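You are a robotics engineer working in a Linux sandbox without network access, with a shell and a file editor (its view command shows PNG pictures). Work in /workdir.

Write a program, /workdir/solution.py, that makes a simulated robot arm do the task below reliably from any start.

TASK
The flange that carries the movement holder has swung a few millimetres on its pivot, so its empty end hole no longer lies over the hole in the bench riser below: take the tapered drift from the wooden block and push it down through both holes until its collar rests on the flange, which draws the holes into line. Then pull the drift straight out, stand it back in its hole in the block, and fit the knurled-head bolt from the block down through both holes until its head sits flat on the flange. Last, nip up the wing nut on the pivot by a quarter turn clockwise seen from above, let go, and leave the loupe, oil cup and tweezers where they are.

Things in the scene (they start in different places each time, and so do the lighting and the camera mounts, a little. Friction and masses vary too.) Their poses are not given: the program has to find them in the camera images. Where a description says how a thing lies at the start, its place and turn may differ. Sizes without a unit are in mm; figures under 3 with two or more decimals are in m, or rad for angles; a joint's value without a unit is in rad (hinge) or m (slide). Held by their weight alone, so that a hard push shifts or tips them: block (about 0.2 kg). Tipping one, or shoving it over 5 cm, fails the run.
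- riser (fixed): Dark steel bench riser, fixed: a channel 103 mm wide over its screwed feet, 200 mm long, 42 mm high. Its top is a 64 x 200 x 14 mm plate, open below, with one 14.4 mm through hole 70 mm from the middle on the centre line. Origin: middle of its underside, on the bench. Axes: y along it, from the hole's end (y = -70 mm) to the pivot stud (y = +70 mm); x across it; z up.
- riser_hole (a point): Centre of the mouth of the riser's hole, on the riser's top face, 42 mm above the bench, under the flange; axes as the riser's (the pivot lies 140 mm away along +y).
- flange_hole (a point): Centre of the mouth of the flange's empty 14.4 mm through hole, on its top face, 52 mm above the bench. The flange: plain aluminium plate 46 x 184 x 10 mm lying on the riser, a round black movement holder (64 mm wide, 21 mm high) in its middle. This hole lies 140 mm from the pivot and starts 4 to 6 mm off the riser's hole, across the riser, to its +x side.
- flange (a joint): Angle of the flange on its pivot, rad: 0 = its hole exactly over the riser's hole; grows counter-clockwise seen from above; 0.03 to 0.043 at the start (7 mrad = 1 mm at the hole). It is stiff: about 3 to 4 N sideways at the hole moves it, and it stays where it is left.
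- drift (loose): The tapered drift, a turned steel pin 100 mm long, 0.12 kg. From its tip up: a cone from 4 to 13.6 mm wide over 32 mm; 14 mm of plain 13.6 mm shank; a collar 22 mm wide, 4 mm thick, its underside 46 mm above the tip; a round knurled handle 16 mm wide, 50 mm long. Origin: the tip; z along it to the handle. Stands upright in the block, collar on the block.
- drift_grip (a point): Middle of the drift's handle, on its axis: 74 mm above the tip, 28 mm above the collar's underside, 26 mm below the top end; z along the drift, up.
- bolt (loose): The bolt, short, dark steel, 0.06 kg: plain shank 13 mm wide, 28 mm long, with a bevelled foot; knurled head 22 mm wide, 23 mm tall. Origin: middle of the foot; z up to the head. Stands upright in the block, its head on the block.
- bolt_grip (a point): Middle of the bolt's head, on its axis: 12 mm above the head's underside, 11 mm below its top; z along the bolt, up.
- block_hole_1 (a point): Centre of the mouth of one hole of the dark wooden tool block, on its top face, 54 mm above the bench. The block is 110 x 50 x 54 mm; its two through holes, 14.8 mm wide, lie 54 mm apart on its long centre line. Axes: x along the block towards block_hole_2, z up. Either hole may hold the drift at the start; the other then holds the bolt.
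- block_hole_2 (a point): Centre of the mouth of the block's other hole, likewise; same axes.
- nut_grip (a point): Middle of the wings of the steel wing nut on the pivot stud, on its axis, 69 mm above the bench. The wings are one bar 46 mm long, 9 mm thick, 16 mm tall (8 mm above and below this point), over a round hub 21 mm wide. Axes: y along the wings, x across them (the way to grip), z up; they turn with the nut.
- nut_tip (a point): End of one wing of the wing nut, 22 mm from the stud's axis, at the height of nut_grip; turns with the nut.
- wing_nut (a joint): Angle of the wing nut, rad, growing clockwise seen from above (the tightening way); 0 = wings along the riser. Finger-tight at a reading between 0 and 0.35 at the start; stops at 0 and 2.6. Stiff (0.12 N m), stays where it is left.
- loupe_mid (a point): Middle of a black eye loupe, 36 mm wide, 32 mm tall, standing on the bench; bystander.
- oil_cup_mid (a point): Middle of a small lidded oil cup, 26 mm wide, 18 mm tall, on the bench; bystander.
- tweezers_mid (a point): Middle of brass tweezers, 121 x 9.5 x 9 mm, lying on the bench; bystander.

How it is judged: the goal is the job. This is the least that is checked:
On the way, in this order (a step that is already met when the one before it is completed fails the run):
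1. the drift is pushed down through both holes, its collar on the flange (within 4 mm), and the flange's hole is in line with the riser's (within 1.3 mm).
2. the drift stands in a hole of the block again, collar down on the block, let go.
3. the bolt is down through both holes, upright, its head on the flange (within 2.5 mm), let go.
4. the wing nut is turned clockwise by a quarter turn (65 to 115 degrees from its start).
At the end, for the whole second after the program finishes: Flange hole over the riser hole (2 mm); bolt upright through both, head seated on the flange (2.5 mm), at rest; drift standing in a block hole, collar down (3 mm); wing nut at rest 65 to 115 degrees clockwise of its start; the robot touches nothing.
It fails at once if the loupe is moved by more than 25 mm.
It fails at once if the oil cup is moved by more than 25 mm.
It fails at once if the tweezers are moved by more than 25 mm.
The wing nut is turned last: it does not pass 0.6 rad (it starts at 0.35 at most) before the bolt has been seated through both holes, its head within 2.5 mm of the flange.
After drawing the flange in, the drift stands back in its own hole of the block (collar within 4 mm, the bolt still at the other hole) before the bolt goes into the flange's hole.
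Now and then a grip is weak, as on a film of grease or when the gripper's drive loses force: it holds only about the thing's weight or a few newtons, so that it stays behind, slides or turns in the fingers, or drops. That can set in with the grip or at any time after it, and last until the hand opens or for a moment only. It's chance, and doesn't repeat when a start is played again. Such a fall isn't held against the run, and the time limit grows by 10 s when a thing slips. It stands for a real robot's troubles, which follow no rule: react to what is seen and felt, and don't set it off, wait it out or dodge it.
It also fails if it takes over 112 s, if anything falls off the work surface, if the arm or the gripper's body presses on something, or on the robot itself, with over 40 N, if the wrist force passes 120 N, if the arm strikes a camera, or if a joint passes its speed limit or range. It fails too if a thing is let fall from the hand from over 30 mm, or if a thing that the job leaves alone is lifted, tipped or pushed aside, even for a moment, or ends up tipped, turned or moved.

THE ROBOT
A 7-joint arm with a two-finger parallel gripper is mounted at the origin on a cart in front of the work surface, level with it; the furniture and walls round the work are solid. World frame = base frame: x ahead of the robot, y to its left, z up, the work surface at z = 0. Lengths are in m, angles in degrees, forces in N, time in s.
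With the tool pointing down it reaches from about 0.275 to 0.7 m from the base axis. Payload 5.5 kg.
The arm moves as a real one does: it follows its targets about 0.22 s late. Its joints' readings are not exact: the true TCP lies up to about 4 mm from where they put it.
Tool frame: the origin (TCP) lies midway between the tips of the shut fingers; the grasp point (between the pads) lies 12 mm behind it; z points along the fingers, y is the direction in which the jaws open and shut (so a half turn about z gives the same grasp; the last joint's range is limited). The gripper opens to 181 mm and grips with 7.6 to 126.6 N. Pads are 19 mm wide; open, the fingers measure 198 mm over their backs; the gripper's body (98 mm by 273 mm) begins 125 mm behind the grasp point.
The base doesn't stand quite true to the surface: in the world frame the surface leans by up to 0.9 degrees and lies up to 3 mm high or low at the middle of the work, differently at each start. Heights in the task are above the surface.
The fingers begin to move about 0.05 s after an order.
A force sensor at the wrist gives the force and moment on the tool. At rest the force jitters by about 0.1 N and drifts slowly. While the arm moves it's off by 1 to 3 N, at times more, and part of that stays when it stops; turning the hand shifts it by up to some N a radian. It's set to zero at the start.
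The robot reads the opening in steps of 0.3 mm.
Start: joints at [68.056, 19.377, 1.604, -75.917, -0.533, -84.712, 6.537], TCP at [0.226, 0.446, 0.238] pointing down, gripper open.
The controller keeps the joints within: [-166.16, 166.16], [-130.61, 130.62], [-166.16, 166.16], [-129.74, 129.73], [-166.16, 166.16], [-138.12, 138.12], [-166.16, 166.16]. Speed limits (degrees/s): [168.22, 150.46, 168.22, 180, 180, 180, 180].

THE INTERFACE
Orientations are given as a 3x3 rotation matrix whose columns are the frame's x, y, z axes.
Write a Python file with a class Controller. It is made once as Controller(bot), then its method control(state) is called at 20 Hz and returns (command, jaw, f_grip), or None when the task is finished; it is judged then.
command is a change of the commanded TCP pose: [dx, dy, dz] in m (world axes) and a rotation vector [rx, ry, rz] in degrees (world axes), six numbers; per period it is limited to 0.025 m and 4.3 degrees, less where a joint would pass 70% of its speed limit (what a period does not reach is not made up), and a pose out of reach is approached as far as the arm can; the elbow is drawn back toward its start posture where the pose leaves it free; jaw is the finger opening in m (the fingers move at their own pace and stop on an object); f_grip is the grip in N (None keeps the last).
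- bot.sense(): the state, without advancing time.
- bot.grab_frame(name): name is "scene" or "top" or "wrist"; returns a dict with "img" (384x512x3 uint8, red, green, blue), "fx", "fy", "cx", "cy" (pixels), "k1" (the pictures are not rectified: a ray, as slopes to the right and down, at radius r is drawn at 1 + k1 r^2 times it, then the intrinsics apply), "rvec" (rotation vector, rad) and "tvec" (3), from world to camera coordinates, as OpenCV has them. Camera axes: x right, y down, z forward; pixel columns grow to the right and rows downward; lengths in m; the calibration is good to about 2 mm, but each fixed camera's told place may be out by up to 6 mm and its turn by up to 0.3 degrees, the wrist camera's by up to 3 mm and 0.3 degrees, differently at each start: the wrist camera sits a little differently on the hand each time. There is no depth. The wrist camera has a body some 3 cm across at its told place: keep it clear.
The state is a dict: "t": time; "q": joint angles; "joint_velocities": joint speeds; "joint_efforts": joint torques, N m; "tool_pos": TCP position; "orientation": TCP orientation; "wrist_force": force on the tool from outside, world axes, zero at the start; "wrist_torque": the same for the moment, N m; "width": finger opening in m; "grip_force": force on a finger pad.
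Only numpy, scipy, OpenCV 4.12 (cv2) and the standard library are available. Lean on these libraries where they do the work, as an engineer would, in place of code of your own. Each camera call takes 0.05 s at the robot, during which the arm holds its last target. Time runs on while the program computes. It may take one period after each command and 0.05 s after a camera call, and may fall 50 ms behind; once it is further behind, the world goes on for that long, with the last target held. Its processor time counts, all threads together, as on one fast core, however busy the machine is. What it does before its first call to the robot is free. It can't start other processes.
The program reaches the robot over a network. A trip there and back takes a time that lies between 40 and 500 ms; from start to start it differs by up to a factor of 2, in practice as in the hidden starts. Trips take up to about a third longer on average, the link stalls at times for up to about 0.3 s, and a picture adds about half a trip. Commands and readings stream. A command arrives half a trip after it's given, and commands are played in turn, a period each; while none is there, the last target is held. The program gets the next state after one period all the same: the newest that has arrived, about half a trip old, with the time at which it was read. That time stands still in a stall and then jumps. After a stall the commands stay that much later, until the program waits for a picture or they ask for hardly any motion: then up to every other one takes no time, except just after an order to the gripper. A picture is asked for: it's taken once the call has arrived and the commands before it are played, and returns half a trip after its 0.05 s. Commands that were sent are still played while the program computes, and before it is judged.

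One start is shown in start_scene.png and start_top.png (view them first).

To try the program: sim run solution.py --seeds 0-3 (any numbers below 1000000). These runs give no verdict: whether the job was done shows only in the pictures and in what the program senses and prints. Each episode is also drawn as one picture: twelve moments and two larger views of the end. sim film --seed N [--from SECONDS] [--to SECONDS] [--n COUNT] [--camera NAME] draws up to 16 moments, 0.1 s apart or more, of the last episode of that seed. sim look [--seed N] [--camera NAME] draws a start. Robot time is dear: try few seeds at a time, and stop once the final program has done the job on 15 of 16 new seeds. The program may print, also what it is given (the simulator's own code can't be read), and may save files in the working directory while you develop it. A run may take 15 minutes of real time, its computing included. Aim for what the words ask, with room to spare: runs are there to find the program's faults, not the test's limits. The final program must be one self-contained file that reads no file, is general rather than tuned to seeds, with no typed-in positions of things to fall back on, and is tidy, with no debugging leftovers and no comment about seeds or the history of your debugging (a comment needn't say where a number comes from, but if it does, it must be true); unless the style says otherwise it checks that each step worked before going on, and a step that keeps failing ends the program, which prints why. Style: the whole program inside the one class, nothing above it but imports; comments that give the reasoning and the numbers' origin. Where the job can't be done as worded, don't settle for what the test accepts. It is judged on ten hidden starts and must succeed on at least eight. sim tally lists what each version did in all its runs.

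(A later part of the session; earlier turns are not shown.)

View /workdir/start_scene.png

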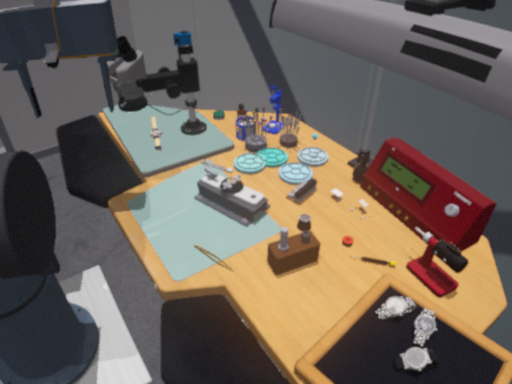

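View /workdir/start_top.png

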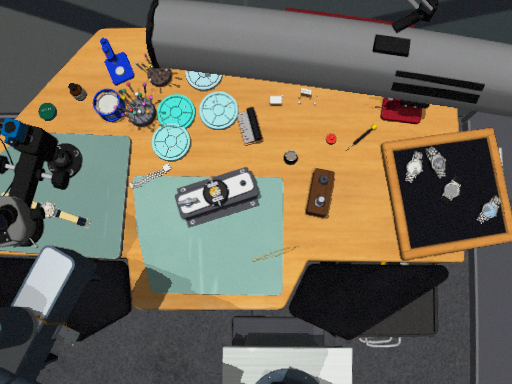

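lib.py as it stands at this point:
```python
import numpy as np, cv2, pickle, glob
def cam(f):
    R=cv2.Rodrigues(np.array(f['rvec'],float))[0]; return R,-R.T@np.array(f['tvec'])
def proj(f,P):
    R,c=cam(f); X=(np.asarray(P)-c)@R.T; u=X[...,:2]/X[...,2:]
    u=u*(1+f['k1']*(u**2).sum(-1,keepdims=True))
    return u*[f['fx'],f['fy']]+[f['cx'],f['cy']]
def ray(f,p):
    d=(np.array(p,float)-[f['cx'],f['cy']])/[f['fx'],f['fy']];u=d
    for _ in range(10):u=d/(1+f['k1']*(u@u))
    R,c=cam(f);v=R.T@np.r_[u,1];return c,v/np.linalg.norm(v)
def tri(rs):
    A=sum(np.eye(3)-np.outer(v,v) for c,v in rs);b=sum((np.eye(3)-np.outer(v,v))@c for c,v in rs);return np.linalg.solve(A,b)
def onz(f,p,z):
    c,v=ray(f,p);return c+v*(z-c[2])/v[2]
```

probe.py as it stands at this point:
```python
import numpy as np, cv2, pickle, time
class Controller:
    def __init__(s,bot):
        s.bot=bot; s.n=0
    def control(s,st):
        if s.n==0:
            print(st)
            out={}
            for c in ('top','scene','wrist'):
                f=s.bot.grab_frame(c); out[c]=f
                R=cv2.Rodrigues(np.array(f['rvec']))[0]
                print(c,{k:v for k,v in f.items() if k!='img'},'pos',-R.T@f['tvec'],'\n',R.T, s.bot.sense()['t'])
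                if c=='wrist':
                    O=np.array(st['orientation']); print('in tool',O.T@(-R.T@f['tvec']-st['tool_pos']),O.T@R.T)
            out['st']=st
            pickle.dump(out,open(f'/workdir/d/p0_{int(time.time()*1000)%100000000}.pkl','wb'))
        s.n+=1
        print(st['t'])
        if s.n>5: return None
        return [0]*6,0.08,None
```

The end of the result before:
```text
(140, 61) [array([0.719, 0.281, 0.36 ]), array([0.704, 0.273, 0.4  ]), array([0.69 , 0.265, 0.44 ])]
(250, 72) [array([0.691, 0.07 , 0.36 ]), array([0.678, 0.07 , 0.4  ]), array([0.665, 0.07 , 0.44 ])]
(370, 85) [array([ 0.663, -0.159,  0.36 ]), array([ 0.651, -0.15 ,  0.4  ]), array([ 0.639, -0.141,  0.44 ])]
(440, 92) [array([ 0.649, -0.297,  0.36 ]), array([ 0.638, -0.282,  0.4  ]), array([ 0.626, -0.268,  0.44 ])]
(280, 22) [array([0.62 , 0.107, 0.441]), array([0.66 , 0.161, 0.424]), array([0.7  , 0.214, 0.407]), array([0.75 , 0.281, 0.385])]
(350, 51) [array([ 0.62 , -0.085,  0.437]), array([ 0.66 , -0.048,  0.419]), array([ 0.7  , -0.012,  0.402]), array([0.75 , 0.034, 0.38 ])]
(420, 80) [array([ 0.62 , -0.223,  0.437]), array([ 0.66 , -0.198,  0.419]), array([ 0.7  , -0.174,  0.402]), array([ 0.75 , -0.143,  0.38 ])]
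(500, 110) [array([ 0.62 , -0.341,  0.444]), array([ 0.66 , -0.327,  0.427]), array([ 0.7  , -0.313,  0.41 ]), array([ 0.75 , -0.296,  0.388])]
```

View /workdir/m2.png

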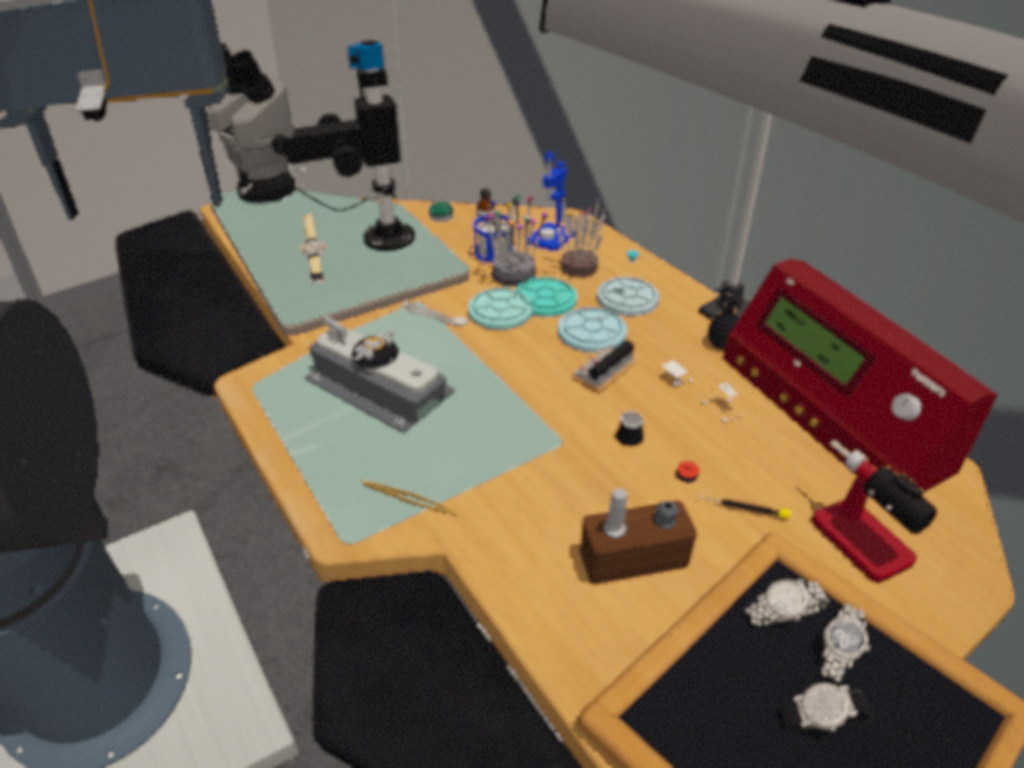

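```bash
cd /workdir; for s in $(seq 7 36); do sim look --seed $s --camera top >/dev/null; done; python3 -c "
import cv2,numpy as np
im=[cv2.imread(f'pics/look_{i}.png')[90:310,100:420] for i in range(9,39)]
cv2.imwrite('m.png',np.vstack([np.hstack(im[i:i+5]) for i in range(0,30,5)]))"
```

View /workdir/m.png

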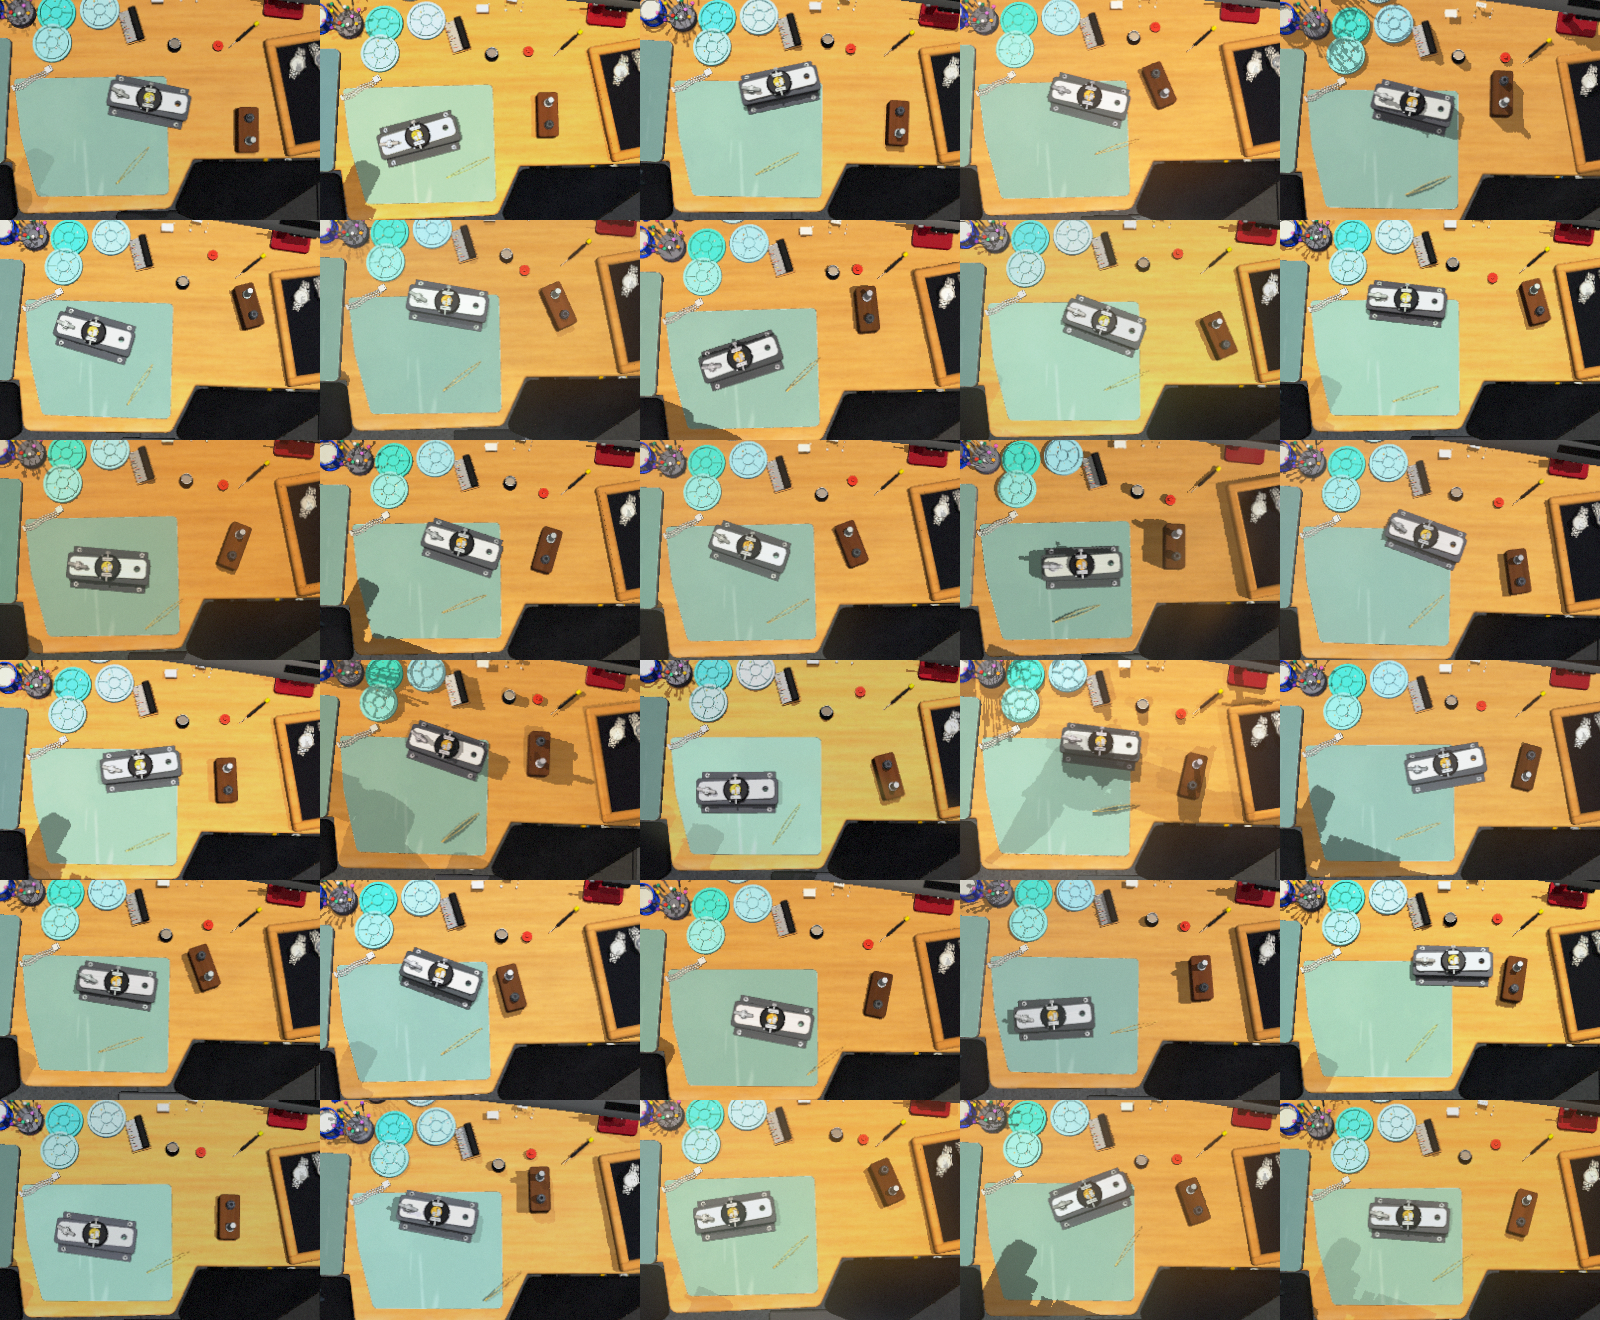

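```bash
cd /workdir; cat > coarse.py <<'E'
from lib import *
import time
def ortho(f,img,c,ang,z,hx,hy,step):
    u,v=np.meshgrid(np.arange(-hx,hx+1)*step,np.arange(-hy,hy+1)*step)
    ca,sa=np.cos(ang),np.sin(ang)
    P=np.stack([c[0]+ca*u-sa*v,c[1]+sa*u+ca*v,np.full_like(u,z)],-1)
    p=proj(f,P).astype(np.float32)
    return cv2.remap(img,p[...,0],p[...,1],cv2.INTER_LINEAR,borderMode=cv2.BORDER_REPLICATE)
def sweep(plan,tmpl,angs):
    best=(-9,)
    n=plan.shape[0]//2
    for a in angs:
        M=cv2.getRotationMatrix2D((n,n),a,1)
        r=cv2.matchTemplate(cv2.warpAffine(plan,M,plan.shape[:2],borderMode=cv2.BORDER_REPLICATE),tmpl,cv2.TM_CCOEFF_NORMED)
        _,s,_,l=cv2.minMaxLoc(r)
        if s>best[0]:
            p=cv2.invertAffineTransform(M)@[l[0]+tmpl.shape[1]//2,l[1]+tmpl.shape[0]//2,1]
            best=(s,p-n,a)
    return best
def coarse(f):
    img=f['img'].astype(np.float32); st=0.003;c=np.array([0.48,0.03])
    plan=ortho(f,img,c,0,0.052,115,115,st)
    x,y=np.meshgrid(np.arange(-14,15)*3.,np.arange(-32,33)*3.)
    t=np.full(x.shape,0.3,np.float32);t[(abs(x)<23)&(abs(y)<92)]=1
    t[np.hypot(x,y)<32]=.1;t[np.hypot(x,y)<15]=.6;t[np.hypot(x,y+70)<7]=.2;t[(abs(x)<8)&(abs(y-70)<20)]=.6
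    t=cv2.GaussianBlur(t,(0,0),.7)
    s,p,a=sweep(plan.min(2),t,range(-90,91,6))
    x,y=np.meshgrid(np.arange(-24,25)*3.,np.arange(-14,15)*3.)
    t=((abs(x)<55)&(abs(y)<25)).astype(np.float32)
    t=cv2.GaussianBlur(t,(0,0),.7)
    g=np.log(plan[...,1]+20)
    wood=(plan[...,0]-plan[...,2])/(plan[...,0]+plan[...,2]+10)
    s2,p2,a2=sweep(np.where(wood>0.0,-g,-g),t,range(-90,90,6))
    return s,c+p*st,a,s2,c+p2*st,a2
if __name__=='__main__':
    f=pickle.load(open(glob.glob('d/p0*')[0],'rb'))['top'];o=[]
    for i in [1,2,3,4,5,6]+list(range(9,39)):
        f['img']=cv2.imread(f'pics/look_{i}.png')[...,::-1].copy();t=time.process_time()
        r=coarse(f);print(i,np.round(np.hstack(r),3),round(time.process_time()-t,2))
E
python3 coarse.py
```

```text
1 [  0.851   0.425   0.249  24.      0.842   0.52   -0.152 -24.   ] 0.11
2 [  0.814   0.471   0.187 -18.      0.767   0.467  -0.158   6.   ] 0.11
3 [  0.88    0.506   0.123   6.      0.888   0.53   -0.128 -18.   ] 0.1
4 [  0.856   0.429   0.173 -18.      0.852   0.478  -0.127   6.   ] 0.11
5 [ 0.803  0.444  0.203 -6.     0.819  0.468 -0.172 24.   ] 0.11
6 [  0.831   0.486   0.117  -6.      0.904   0.537  -0.096 -18.   ] 0.11
9 [ 8.89e-01  5.02e-01  7.70e-02 -1.20e+01  7.83e-01  7.20e-01 -2.57e-01
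  7.80e+01] 0.11
10 [ 0.798  0.415  0.201 18.     0.863  0.459 -0.108  0.   ] 0.1
11 [ 0.828  0.539  0.101 12.     0.844  0.434 -0.179 -6.   ] 0.11
12 [  0.865   0.506   0.126 -12.      0.877   0.531  -0.039  24.   ] 0.11
13 [  0.815   0.492   0.116 -12.      0.768   0.509  -0.097  -6.   ] 0.1
14 [  0.796   0.47    0.213 -18.      0.817   0.525  -0.157  18.   ] 0.11
15 [  0.84    0.544   0.13  -12.      0.819   0.526  -0.133  24.   ] 0.11
16 [ 0.871  0.41   0.197 18.     0.808  0.518 -0.105  6.   ] 0.1
17 [  0.847   0.493   0.089 -18.      0.818   0.453  -0.182  24.   ] 0.1
18 [ 0.851  0.551  0.131 -6.     0.813  0.533 -0.173 18.   ] 0.1
19 [  0.861   0.435   0.176  -6.      0.872   0.476  -0.126 -24.   ] 0.11
20 [  0.868   0.489   0.096 -18.      0.915   0.47   -0.109 -18.   ] 0.11
21 [  0.882   0.483   0.174 -18.      0.885   0.484  -0.07   18.   ] 0.11
22 [ 0.782  0.438  0.143  6.     0.751  0.704 -0.257 78.   ] 0.11
23 [  0.862   0.508   0.087 -18.      0.814   0.418  -0.13    6.   ] 0.1
24 [ 0.834  0.485  0.1    6.     0.854  0.444 -0.105  0.   ] 0.1
25 [  0.86    0.531   0.13  -18.      0.812   0.51   -0.091  -6.   ] 0.11
26 [ 0.803  0.429  0.207  0.     0.826  0.452 -0.157 12.   ] 0.1
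27 [  0.832   0.541   0.096  -6.      0.785   0.454  -0.121 -12.   ] 0.1
28 [  0.879   0.488   0.038  12.      0.898   0.477  -0.155 -18.   ] 0.11
29 [ 0.809  0.493  0.155 -6.     0.829  0.523 -0.054 18.   ] 0.11
30 [  0.841   0.514   0.145 -18.      0.852   0.475  -0.02   12.   ] 0.1
31 [  0.843   0.404   0.12  -12.      0.887   0.457  -0.134 -12.   ] 0.1
32 [ 0.839  0.413  0.213  6.     0.776  0.498 -0.141  0.   ] 0.1
33 [  0.8     0.543   0.018   0.      0.818   0.493  -0.123 -12.   ] 0.1
34 [ 0.86   0.417  0.209 -6.     0.859  0.453 -0.109 -6.   ] 0.11
35 [  0.832   0.47    0.155 -12.      0.848   0.519  -0.09    0.   ] 0.11
36 [ 0.828  0.469  0.212 12.     0.82   0.536 -0.154 18.   ] 0.11
37 [ 0.843  0.512  0.126 18.     0.852  0.491 -0.121 18.   ] 0.1
38 [  0.779   0.459   0.129   0.      0.907   0.461  -0.144 -18.   ] 0.1
```

```bash
cd /workdir; python3 - <<'E'
s=open('coarse.py').read()
s=s.replace("wood=(plan[...,0]-plan[...,2])/(plan[...,0]+plan[...,2]+10)","R,G,B=plan.transpose(2,0,1);wood=(R>1.25*B)&(G>1.1*B)&(G>0.3*R)")
s=s.replace("np.where(wood>0.0,-g,-g)","-np.where(wood,g,np.median(g[wood])).astype(np.float32)")
open('coarse.py','w').write(s)
E
python3 coarse.py | cut -c1-90
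(cat lib.py; sed -e '/^from lib/d' -e '/^if __name__/,$d' coarse.py; cat <<'E'
from scipy.spatial.transform import Rotation as Rot
def down(az):
    c,s=np.cos(np.radians(az)),np.sin(np.radians(az));return np.array([[c,s,0],[s,-c,0],[0,0,-1.]])
class Controller:
    def __init__(s,bot):
        s.bot=bot;s.g=s.main();s.log=[];s.fr=[];s.jaw=0.18;s.f=30
    def control(s,st):
        s.st=st
        if not s.log: s.p=np.array(st['tool_pos']);s.R=np.array(st['orientation'])
        s.log.append(dict(st,cmd=s.p.copy()))
        try: p,R=next(s.g)
        except StopIteration:
            pickle.dump((s.log,s.fr),open(f'/workdir/d/p1_{int(time.time()*1000)%100000000}.pkl','wb'));return None
        c=np.r_[p-s.p,Rot.from_matrix(R@s.R.T).as_rotvec(degrees=True)];s.p,s.R=p,R
        return c,s.jaw,s.f
    def move(s,p,R,v=0.25,w=70):
        p0,R0=s.p.copy(),s.R.copy();p=np.array(p);rv=Rot.from_matrix(R@R0.T).as_rotvec()
        n=int(max(1.5*np.linalg.norm(p-p0)/v,1.5*np.degrees(np.linalg.norm(rv))/w,0.3)/0.05)+1
        for i in range(1,n+1):
            u=i/n;u=u*u*(3-2*u);yield p0+u*(p-p0),Rot.from_rotvec(rv*u).as_matrix()@R0
    def wait(s,n):
        for _ in range(n):yield s.p,s.R
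    def pic(s,tag,cam='wrist'):
        yield from s.wait(12)
        f=s.bot.grab_frame(cam);f['tag']=tag;f['cmd']=(s.p.copy(),s.R.copy());f['st']=s.bot.sense();s.fr.append(f)
        print(tag,round(f['st']['t'],2),np.round((f['st']['tool_pos']-s.p)*1e3,2),np.round(f['st']['wrist_force'],1),np.round(f['st']['q']))
    def main(s):
        f=s.bot.grab_frame('top');f['tag']='top';s.fr.append(f)
        _,c,a,_,b,ab=r=coarse(f);print(r);f['coarse']=r
        ey=np.array([-np.sin(np.radians(a)),np.cos(np.radians(a))]);h=c-0.07*ey
        s.jaw=0.04
        yield from s.move([0.33,0.25,0.2],down(75))
        yield from s.move([*h,0.10],down(90+a));yield from s.pic('A')
        yield from s.move([*(h-0.08*ey),0.12],down(90+a));yield from s.pic('B')
        s.jaw=0
        yield from s.move([*(h+0.02*ey),0.085],down(90+a));yield from s.pic('C')
        yield from s.move([*(h+0.02*ey),0.06],down(90+a));yield from s.wait(10)
        f0=s.st['wrist_force'][2]
        while s.st['wrist_force'][2]-f0<8 and s.p[2]>0.04: yield s.p-[0,0,0.00025],s.R
        yield from s.pic('touch')
        s.jaw=0.06
        yield from s.move([*h,0.10],down(90+a))
        yield from s.move([*h,0.10],down(a));yield from s.pic('D')
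        yield from s.move([*h,0.10],down(a-90));yield from s.pic('E')
        yield from s.move([*h,0.13],down(0))
        yield from s.move([*b,0.125],down(ab));yield from s.pic('F')
        yield from s.move([*(b-[0.08,0]),0.125],down(ab));yield from s.pic('G')
        yield from s.move([*b,0.125],down(ab+90));yield from s.pic('H')
E
) > probe.py; sim run probe.py --seeds 20,25
```

```text
1 [  0.851   0.425   0.249  24.      0.751   0.52   -0.152 -24.   ] 0.12
2 [  0.814   0.471   0.187 -18.      0.738   0.251   0.172  84.   ] 0.1
3 [  0.88    0.506   0.123   6.      0.806   0.53   -0.128 -18.   ] 0.1
4 [  0.856   0.429   0.173 -18.      0.764   0.478  -0.127   6.   ] 0.1
5 [ 0.803  0.444  0.203 -6.     0.739  0.468 -0.172 24.   ] 0.1
6 [  0.831   0.486   0.117  -6.      0.864   0.537  -0.096 -18.   ] 0.1
9 [  0.889   0.502   0.077 -12.      0.709   0.422  -0.151  -6.   ] 0.1
10 [ 0.798  0.415  0.201 18.     0.801  0.459 -0.108  0.   ] 0.11
11 [ 0.828  0.539  0.101 12.     0.764  0.434 -0.179 -6.   ] 0.11
12 [  0.865   0.506   0.126 -12.      0.817   0.531  -0.039  24.   ] 0.11
13 [  0.815   0.492   0.116 -12.      0.675   0.509  -0.097  -6.   ] 0.11
14 [  0.796   0.47    0.213 -18.      0.736   0.525  -0.157  18.   ] 0.11
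15 [  0.84    0.544   0.13  -12.      0.759   0.526  -0.133  24.   ] 0.11
16 [ 0.871  0.41   0.197 18.     0.72   0.518 -0.105  6.   ] 0.1
17 [  0.847   0.493   0.089 -18.      0.773   0.453  -0.182  24.   ] 0.11
18 [ 0.851  0.551  0.131 -6.     0.719  0.532 -0.174 12.   ] 0.12
19 [  0.861   0.435   0.176  -6.      0.882   0.476  -0.126 -24.   ] 0.1
20 [  0.868   0.489   0.096 -18.      0.855   0.47   -0.109 -18.   ] 0.11
21 [  0.882   0.483   0.174 -18.      0.824   0.484  -0.07   18.   ] 0.11
22 [ 0.782  0.438  0.143  6.     0.687  0.481 -0.076 -6.   ] 0.1
23 [  0.862   0.508   0.087 -18.      0.723   0.418  -0.13    6.   ] 0.1
24 [ 0.834  0.485  0.1    6.     0.779  0.444 -0.105  0.   ] 0.1
25 [  0.86    0.531   0.13  -18.      0.744   0.51   -0.091  -6.   ] 0.11
26 [ 0.803  0.429  0.207  0.     0.751  0.452 -0.157 12.   ] 0.1
27 [  0.832   0.541   0.096  -6.      0.761   0.454  -0.121 -12.   ] 0.1
28 [  0.879   0.488   0.038  12.      0.837   0.477  -0.155 -18.   ] 0.11
29 [ 0.809  0.493  0.155 -6.     0.751  0.523 -0.054 18.   ] 0.11
30 [  0.841   0.514   0.145 -18.      0.77    0.475  -0.02   12.   ] 0.1
31 [  0.843   0.404   0.12  -12.      0.818   0.457  -0.134 -12.   ] 0.11
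32 [ 0.839  0.413  0.213  6.     0.681  0.498 -0.14   6.   ] 0.1
33 [  0.8     0.543   0.018   0.      0.731   0.493  -0.123 -12.   ] 0.11
34 [ 0.86   0.417  0.209 -6.     0.773  0.453 -0.109 -6.   ] 0.11
35 [  0.832   0.47    0.155 -12.      0.732   0.519  -0.09    0.   ] 0.11
36 [ 0.828  0.469  0.212 12.     0.821  0.536 -0.154 18.   ] 0.1
37 [ 0.843  0.512  0.126 18.     0.844  0.491 -0.121 18.   ] 0.1
38 [  0.779   0.459   0.129   0.      0.881   0.461  -0.144 -18.   ] 0.11
seed 20: ran (27.72 s, 0.05 s of it while the program computed)
  peaks (forces smoothed over 0.04 s; joint_speed as a share of its limit): {'wrist_N': 51.96, 'joint_speed': 0.35}
  printed:
    (0.7954075932502747, array([0.45442027, 0.12987331]), 6, 0.6609116792678833, array([ 0.49697866, -0.09546205]), -6)
    A 4.33 [0.17 0.86 0.41] [-0.2 -0.1  0. ] [ 19.  23.  -7. -95.   3. -62. -85.]
    B 5.83 [ 0.98 -0.09  0.94] [-0.4  0.   0.1] [  9.  22.  -7. -93.   3. -65. -95.]
    C 7.43 [ 0.36 -0.18  0.7 ] [-0.2 -0.2  0.2] [ 20.  23.  -5. -97.   2. -60. -82.]
    touch 11.54 [1.94 0.56 2.55] [-6.1 -5.7 51.4] [  20.   26.   -4. -100.    2.  -54.  -82.]
    D 14.85 [0.66 0.61 0.98] [ 0.3 -0.2  0.2] [ 25.  26. -15. -93.   7. -62.   2.]
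    E 17.82 [0.35 0.73 1.04] [ 0.6 -1.  -0. ] [ 28.  28. -20. -91.  10. -63.  89.]
    F 21.63 [-0.24 -0.49  0.79] [ 0.4 -0.2 -0.2] [ -3.  25.  -3. -87.   1. -68.   0.]
    G 23.22 [0.35 0.26 0.35] [ 0.9 -0.4 -0. ] [  -1.   16.   -6. -100.    2.  -64.   -2.]
    H 26.28 [ 0.27 -0.43  0.54] [-0.2  0.1 -0. ] [-10.  22.   7. -90.  -3. -68. -86.]
seed 25: ran (28.01 s, 0.05 s of it while the program computed)
  peaks (forces smoothed over 0.04 s; joint_speed as a share of its limit): {'wrist_N': 61.6, 'joint_speed': 0.35}
  printed:
    (0.8334137797355652, array([0.54955376, 0.08905315]), -6, 0.7255856394767761, array([ 0.46917011, -0.13638423]), -12)
    A 4.6 [ 0.92  0.55 -0.16] [-0.3 -0.   0.2] [ 10.  31.  -4. -82.   2. -67. -78.]
    B 6.06 [0.97 0.48 0.84] [-0.3  0.3  0.1] [  1.  29.  -3. -81.   1. -70. -86.]
    C 7.78 [0.21 0.11 0.51] [-0.   0.1  0.1] [ 10.  31.  -0. -83.   0. -65. -75.]
    touch 12.01 [ 2.77 -0.13  3.37] [-4.4  1.8 53. ] [ 10.  33.   0. -86.  -0. -60. -74.]
    D 15.25 [-0.25  0.48  0.72] [-0.   0.1  0.2] [ 14.  33. -10. -80.   6. -68.   9.]
    E 18.14 [0.05 0.51 0.92] [-0.2  0.   0.1] [ 17.  35. -15. -78.   9. -68.  97.]
    F 22.25 [0.28 0.54 0.42] [-0.2  0.2 -0. ] [ -9.  22.  -2. -91.   1. -67.   1.]
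    G 23.71 [ 0.09  0.25 -0.09] [-0.1  0.1  0.2] [  -7.   14.   -6. -103.    2.  -63.   -1.]
    H 26.62 [ 0.11 -0.89  0.58] [-0.2 -0.1 -0.3] [-14.  21.   6. -93.  -2. -67. -86.]
seed 20 drawn, picture: /workdir/pics/film_3_20.png
seed 25 drawn, picture: /workdir/pics/film_3_25.png
2 run
```

```bash
cd /workdir; python3 -c "
from lib import *
fs=sorted(glob.glob('d/p1*'));print(fs)
for k,fn in enumerate(fs):
  log,fr=pickle.load(open(fn,'rb'))
  im=[f['img'][...,::-1] for f in fr[1:]]
  cv2.imwrite(f'm{k}.png',np.vstack([np.hstack(im[i:i+3]) for i in (0,3,6)]))
  for f in fr[1:]:
    R,c=cam(f);st=f['st'];O=st['orientation'];print(f['tag'],(O.T@(c-st['tool_pos'])*1e3).round(2),np.degrees(cv2.Rodrigues(O.T@R.T)[0].ravel()).round(2),np.degrees(cv2.Rodrigues(O@f['cmd'][1].T)[0].ravel()).round(2),f['fx'],f['cx'],f['cy'],f['k1'])
log,fr=pickle.load(open(fs[0],'rb'))
for s in log:
  if 7.4<s['t']<12.2: print(round(s['t'],3),(s['cmd']*1e3).round(2),((s['tool_pos']-s['cmd'])*1e3).round(2),s['wrist_force'].round(1),s['wrist_torque'].round(2),s['width'],s['grip_force'])
"; python3 -c "import matplotlib"
```

View /workdir/m0.png

View /workdir/m1.png

```text
['d/p1_18570161.pkl', 'd/p1_18581779.pkl']
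A [  79.39   -5.98 -242.97] [-9.97 -9.9  89.48] [0.06 0.   0.11] 300.05978009242983 256.36336725015684 194.3906670220173 0.019457145169227388
B [  79.64   -5.56 -242.23] [-9.92 -9.96 89.6 ] [ 0.05 -0.08  0.13] 300.05978009242983 256.36336725015684 194.3906670220173 0.019457145169227388
C [  79.1    -5.21 -242.86] [-9.98 -9.89 89.58] [ 0.06 -0.01 -0.02] 300.05978009242983 256.36336725015684 194.3906670220173 0.019457145169227388
touch [  79.36   -5.34 -242.7 ] [-9.96 -9.91 89.56] [ 0.02 -0.32  0.05] 300.05978009242983 256.36336725015684 194.3906670220173 0.019457145169227388
D [  80.19   -5.88 -242.44] [-9.93 -9.85 89.52] [0.01 0.03 0.  ] 300.05978009242983 256.36336725015684 194.3906670220173 0.019457145169227388
E [  79.13   -6.31 -243.33] [ -9.83 -10.06  89.51] [-0.03  0.04  0.02] 300.05978009242983 256.36336725015684 194.3906670220173 0.019457145169227388
F [  79.44   -5.63 -242.67] [-9.97 -9.9  89.52] [-0.01 -0.06  0.03] 300.05978009242983 256.36336725015684 194.3906670220173 0.019457145169227388
G [  79.53   -5.22 -242.66] [-9.97 -9.91 89.57] [-0.01  0.01 -0.  ] 300.05978009242983 256.36336725015684 194.3906670220173 0.019457145169227388
H [  79.04   -5.35 -242.63] [-9.98 -9.92 89.58] [-0.09 -0.    0.06] 300.05978009242983 256.36336725015684 194.3906670220173 0.019457145169227388
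A [  79.66   -5.66 -242.91] [-9.91 -9.87 89.65] [0.12 0.01 0.08] 300.05978009242983 256.36336725015684 194.3906670220173 0.019457145169227388
B [  78.41   -5.76 -242.5 ] [ -9.98 -10.01  89.74] [ 0.04 -0.09  0.03] 300.05978009242983 256.36336725015684 194.3906670220173 0.019457145169227388
C [  79.05   -5.23 -242.88] [-9.98 -9.89 89.58] [ 0.06 -0.02 -0.05] 300.05978009242983 256.36336725015684 194.3906670220173 0.019457145169227388
touch [  79.37   -5.26 -242.7 ] [-9.97 -9.91 89.58] [ 0.1  -0.18  0.07] 300.05978009242983 256.36336725015684 194.3906670220173 0.019457145169227388
D [  80.64   -5.78 -243.05] [-9.88 -9.8  89.52] [ 0.04 -0.08  0.  ] 300.05978009242983 256.36336725015684 194.3906670220173 0.019457145169227388
E [  79.23   -6.8  -243.68] [ -9.77 -10.09  89.5 ] [-0.02  0.01  0.03] 300.05978009242983 256.36336725015684 194.3906670220173 0.019457145169227388
F [  79.09   -4.74 -242.88] [-10.01  -9.86  89.62] [-0.02 -0.08 -0.1 ] 300.05978009242983 256.36336725015684 194.3906670220173 0.019457145169227388
G [  79.81   -5.3  -242.13] [-10.04  -9.95  89.55] [-0.01 -0.04  0.01] 300.05978009242983 256.36336725015684 194.3906670220173 0.019457145169227388
H [  78.73   -5.28 -242.69] [-10.05  -9.96  89.56] [-0.04 -0.01  0.05] 300.05978009242983 256.36336725015684 194.3906670220173 0.019457145169227388
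7.842 [544.33  39.33  83.15] [0.18 0.28 2.29] [-0.1 -0.1  0.1] [0.01 0.01 0.  ] 0.000318 0.0
7.883 [544.33  39.33  78.52] [0.17 0.36 6.9 ] [-0.1  0.1  0.3] [ 0.01 -0.    0.  ] 0.000318 0.0
7.942 [544.33  39.33  72.5 ] [ 0.15  0.41 12.89] [-0.3  0.   0.3] [ 0.01  0.01 -0.  ] 0.000318 0.0
7.992 [544.33  39.33  66.48] [ 0.16  0.42 18.9 ] [0.  0.2 0.2] [0. 0. 0.] 0.000318 0.0
8.042 [544.33  39.33  61.85] [ 0.17  0.41 23.52] [0.  0.  0.3] [-0.    0.01  0.  ] 0.000318 0.0
8.092 [544.33  39.33  60.  ] [ 0.32  0.43 25.27] [0.  0.1 0.7] [ 0.    0.02 -0.  ] 0.000318 0.0
8.142 [544.33  39.33  60.  ] [ 0.73  0.49 24.6 ] [0.2 0.1 1. ] [ 0.01  0.01 -0.  ] 0.000318 0.0
8.175 [544.33  39.33  60.  ] [ 1.04  0.54 23.53] [0.1 0.  1.1] [0. 0. 0.] 0.000318 0.0
8.233 [544.33  39.33  60.  ] [ 1.32  0.58 20.15] [-0.  -0.3  1.5] [ 0. -0.  0.] 0.000318 0.0
8.283 [544.33  39.33  60.  ] [ 1.11  0.51 15.93] [ 0.4 -0.1  1.1] [ 0.01 -0.01  0.  ] 0.000318 0.0
8.283 [544.33  39.33  60.  ] [ 1.11  0.51 15.93] [ 0.4 -0.1  1.1] [ 0.01 -0.01  0.  ] 0.000318 0.0
8.283 [544.33  39.33  60.  ] [ 1.11  0.51 15.93] [ 0.4 -0.1  1.1] [ 0.01 -0.01  0.  ] 0.000318 0.0
8.283 [544.33  39.33  60.  ] [ 1.11  0.51 15.93] [ 0.4 -0.1  1.1] [ 0.01 -0.01  0.  ] 0.000318 0.0
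8.283 [544.33  39.33  60.  ] [ 1.11  0.51 15.93] [ 0.4 -0.1  1.1] [ 0.01 -0.01  0.  ] 0.000318 0.0
8.525 [544.33  39.33  60.  ] [-0.82  0.12  1.05] [-0.2  0.  -0.4] [0.01 0.   0.  ] 0.000318 0.0
8.583 [544.33  39.33  60.  ] [-0.35  0.19  0.75] [0.  0.1 0.3] [ 0.01 -0.02  0.  ] 0.000318 0.0
8.642 [544.33  39.33  59.75] [-0.04  0.24  0.86] [-0.2  0.   0.3] [ 0. -0. -0.] 0.000318 0.0
8.667 [544.33  39.33  59.5 ] [0.04 0.26 1.06] [-0.1  0.   0.3] [ 0.02 -0.    0.01] 0.000318 0.0
8.725 [544.33  39.33  59.25] [0.09 0.26 1.21] [-0.1  0.2  0.3] [ 0.01 -0.   -0.  ] 0.000318 0.0
8.792 [544.33  39.33  59.  ] [0.08 0.26 1.36] [-0.1 -0.   0.2] [ 0.01 -0.    0.  ] 0.000318 0.0
8.842 [544.33  39.33  58.75] [0.04 0.28 1.54] [ 0.1 -0.3  0.2] [-0.04  0.   -0.  ] 0.000318 0.0
8.867 [544.33  39.33  58.5 ] [0.02 0.41 1.75] [ 0.2 -0.1  0.2] [0.   0.01 0.  ] 0.000318 0.0
8.933 [544.33  39.33  58.25] [-0.02  0.91  1.86] [-0.1 -0.   0.1] [ 0.01  0.01 -0.  ] 0.000318 0.0
8.967 [544.33  39.33  58.  ] [-0.05  1.14  2.05] [ 0.  -0.1  0.1] [0.02 0.01 0.01] 0.000318 0.0
9.0 [544.33  39.33  57.75] [-0.08  1.34  2.24] [-0.  -0.1  0. ] [ 0.01  0.01 -0.  ] 0.000318 0.0
9.083 [544.33  39.33  57.5 ] [-0.15  1.62  2.38] [ 0.1 -0.1  0.2] [0.01 0.01 0.  ] 0.000318 0.0
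9.142 [544.33  39.33  57.25] [-0.11  1.45  2.58] [-0.1 -0.3  0.3] [-0.02  0.    0.  ] 0.000318 0.0
9.183 [544.33  39.33  57.  ] [-0.06  1.41  2.76] [ 0.  -0.3  0.3] [-0.01 -0.    0.  ] 0.000318 0.0
9.233 [544.33  39.33  56.75] [-0.06  1.48  2.89] [-0.  -0.1  0.3] [ 0.    0.01 -0.  ] 0.000318 0.0
9.292 [544.33  39.33  56.5 ] [-0.02  1.48  2.99] [-0.2  0.1  0.2] [ 0.02  0.01 -0.  ] 0.000318 0.0
9.342 [544.33  39.33  56.25] [0.02 1.31 3.11] [0.  0.  0.1] [0.   0.01 0.  ] 0.000318 0.0
9.383 [544.33  39.33  56.  ] [0.08 1.11 3.25] [0.  0.  0.2] [ 0.01  0.   -0.  ] 0.000318 0.0
9.433 [544.33  39.33  55.75] [0.14 0.88 3.37] [-0.  -0.   0.2] [0.   0.01 0.01] 0.000318 0.0
9.492 [544.33  39.33  55.5 ] [0.21 0.64 3.47] [-0.   0.1  0.2] [0.   0.01 0.  ] 0.000318 0.0
9.533 [544.33  39.33  55.25] [0.27 0.53 3.6 ] [-0.2  0.1  0.1] [0.   0.01 0.01] 0.000318 0.0
9.592 [544.33  39.33  55.  ] [0.35 0.41 3.71] [-0.1 -0.   0.1] [0.   0.   0.01] 0.000318 0.0
9.617 [544.33  39.33  54.75] [0.38 0.38 3.88] [-0.3 -0.1  0.2] [ 0.01 -0.   -0.  ] 0.000318 0.0
9.692 [544.33  39.33  54.5 ] [0.46 0.34 3.94] [-0.2 -0.   0.2] [-0.    0.01  0.  ] 0.000318 0.0
9.742 [544.33  39.33  54.25] [0.53 0.33 4.06] [-0.2  0.2  0.1] [ 0.    0.01 -0.  ] 0.000318 0.0
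9.775 [544.33  39.33  54.  ] [0.56 0.32 4.21] [-0.1  0.1  0.1] [ 0.    0.01 -0.  ] 0.000318 0.0
9.842 [544.33  39.33  53.75] [0.64 0.33 4.29] [-0.1 -0.1  0.1] [0.01 0.01 0.01] 0.000318 0.0
9.892 [544.33  39.33  53.5 ] [0.69 0.32 4.39] [-0.1  0.1  0.2] [ 0. -0. -0.] 0.000318 0.0
9.933 [544.33  39.33  53.25] [0.67 0.33 4.36] [ 0.1 -0.2  0.2] [ 0.    0.01 -0.  ] 0.000318 0.0
9.975 [544.33  39.33  53.  ] [0.59 0.3  4.24] [-0.   0.1  0.2] [0.01 0.01 0.  ] 0.000318 0.0
10.042 [544.33  39.33  52.75] [0.42 0.27 3.83] [-0.1  0.2  0. ] [-0.    0.01 -0.  ] 0.000318 0.0
10.092 [544.33  39.33  52.5 ] [0.31 0.26 3.61] [-0.1  0.1  0.3] [-0.    0.01  0.01] 0.000318 0.0
10.133 [544.33  39.33  52.25] [0.24 0.26 3.53] [-0.2  0.2  0. ] [-0.  0.  0.] 0.000318 0.0
10.175 [544.33  39.33  52.  ] [0.2  0.25 3.49] [ 0.   0.1 -0.1] [0.01 0.01 0.01] 0.000318 0.0
10.242 [544.33  39.33  51.75] [0.19 0.24 3.36] [-0.2 -0.   0.1] [0.01 0.   0.  ] 0.000318 0.0
10.275 [544.33  39.33  51.5 ] [0.2  0.23 3.45] [-0.   0.3  0.4] [0.   0.   0.01] 0.000318 0.0
10.333 [544.33  39.33  51.25] [0.21 0.24 3.42] [-0.1 -0.   0. ] [0.   0.01 0.01] 0.000318 0.0
10.383 [544.33  39.33  51.  ] [0.21 0.24 3.43] [-0.  -0.   0.1] [0. 0. 0.] 0.000318 0.0
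10.433 [544.33  39.33  50.75] [0.21 0.25 3.44] [-0.3  0.2 -0.1] [-0.   -0.    0.01] 0.000318 0.0
10.492 [544.33  39.33  50.5 ] [0.22 0.25 3.4 ] [-0.2  0.   0.1] [ 0.   -0.    0.01] 0.000318 0.0
10.533 [544.33  39.33  50.25] [0.21 0.25 3.43] [-0.4  0.   0.1] [ 0.    0.01 -0.  ] 0.000318 0.0
10.575 [544.33  39.33  50.  ] [0.2  0.24 3.46] [-0.2 -0.   0. ] [ 0.01 -0.    0.  ] 0.000318 0.0
10.642 [544.33  39.33  49.75] [0.2  0.24 3.37] [-0.2  0.1  0.2] [0.   0.01 0.01] 0.000318 0.0
10.675 [544.33  39.33  49.5 ] [0.2  0.24 3.45] [-0.1  0.1  0. ] [0.   0.01 0.  ] 0.000318 0.0
10.717 [544.33  39.33  49.25] [0.19 0.25 3.48] [0.  0.1 0.2] [-0.01  0.01  0.  ] 0.000318 0.0
10.792 [544.33  39.33  49.  ] [0.19 0.24 3.36] [-0.1 -0.   0.2] [0. 0. 0.] 0.000318 0.0
10.842 [544.33  39.33  48.75] [0.19 0.24 3.36] [-0.1  0.   0.4] [0.01 0.01 0.  ] 0.000318 0.0
10.883 [544.33  39.33  48.5 ] [0.19 0.23 3.4 ] [-0.3  0.1  0.5] [ 0.01 -0.    0.  ] 0.000318 0.0
10.925 [544.33  39.33  48.25] [0.2  0.25 3.44] [-0.1  0.2  0.3] [ 0.01  0.01 -0.  ] 0.000318 0.0
10.975 [544.33  39.33  48.  ] [0.19 0.23 3.45] [-0.2  0.1  2.4] [0.02 0.07 0.  ] 0.000318 1.182138678850606
11.0 [544.33  39.33  47.75] [0.2  0.23 3.62] [-1.2  0.9  7.8] [ 0.18  0.33 -0.01] 0.000318 3.7988917372422293
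11.05 [544.33  39.33  47.5 ] [0.21 0.22 3.81] [-2.7  1.  12.8] [ 0.27  0.75 -0.  ] 0.000318 6.3188142771832645
11.133 [544.33  39.33  47.5 ] [0.26 0.22 3.74] [-3.6  1.6 17.8] [ 0.34  1.07 -0.01] 0.000318 8.882774994563079
11.167 [544.33  39.33  47.5 ] [0.38 0.2  3.73] [-3.6  1.4 20.4] [0.34 1.08 0.  ] 0.000318 9.957844380405731
11.225 [544.33  39.33  47.5 ] [0.62 0.17 3.69] [-3.4  1.3 23.1] [0.34 1.11 0.02] 0.000318 11.387866570148617
11.275 [544.33  39.33  47.5 ] [0.81 0.14 3.66] [-3.6  1.5 25.5] [0.34 1.14 0.02] 0.000318 12.684365922806364
11.333 [544.33  39.33  47.5 ] [1.04 0.1  3.63] [-3.8  1.4 28.6] [0.36 1.16 0.03] 0.000318 14.258386178580622
11.392 [544.33  39.33  47.5 ] [1.27 0.07 3.59] [-3.8  1.5 31.7] [0.36 1.19 0.05] 0.000318 15.796559083051953
11.442 [544.33  39.33  47.5 ] [1.46 0.03 3.56] [-3.9  1.4 34.5] [0.37 1.21 0.06] 0.000318 17.110155139070145
11.492 [544.33  39.33  47.5 ] [1.66 0.   3.51] [-4.   1.6 39.2] [0.44 1.24 0.08] 0.000318 19.35642906486521
11.542 [544.33  39.33  47.5 ] [ 1.91 -0.03  3.43] [-4.1  2.1 47.5] [0.61 1.28 0.11] 0.000318 23.47956108947983
11.583 [544.33  39.33  47.5 ] [ 2.13 -0.05  3.4 ] [-4.2  2.4 51.1] [0.65 1.3  0.13] 0.000318 25.419438722929044
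11.625 [544.33  39.33  47.5 ] [ 2.29 -0.07  3.39] [-4.1  2.1 51.7] [0.6  1.31 0.14] 0.000318 25.631063241224865
11.675 [544.33  39.33  47.5 ] [ 2.42 -0.09  3.39] [-4.3  2.  51.4] [0.55 1.33 0.15] 0.000318 25.545825278911707
12.058 [544.21  38.23  50.41] [2.88 0.97 0.45] [-4.4  2.  53.2] [0.49 1.38 0.17] 0.000318 26.464489658633283
12.092 [543.91  35.38  57.91] [ 3.18  3.8  -7.05] [-4.4  1.9 53.1] [0.5  1.38 0.17] 0.000318 26.49983507037632
12.167 [543.5   31.5   68.16] [  3.61   7.7  -17.3 ] [-4.5  1.7 53.3] [0.5  1.38 0.17] 0.000318 26.543379264226132
Traceback (most recent call last):
  File "<string>", line 1, in <module>
    import matplotlib
ModuleNotFoundError: No module named 'matplotlib'
```

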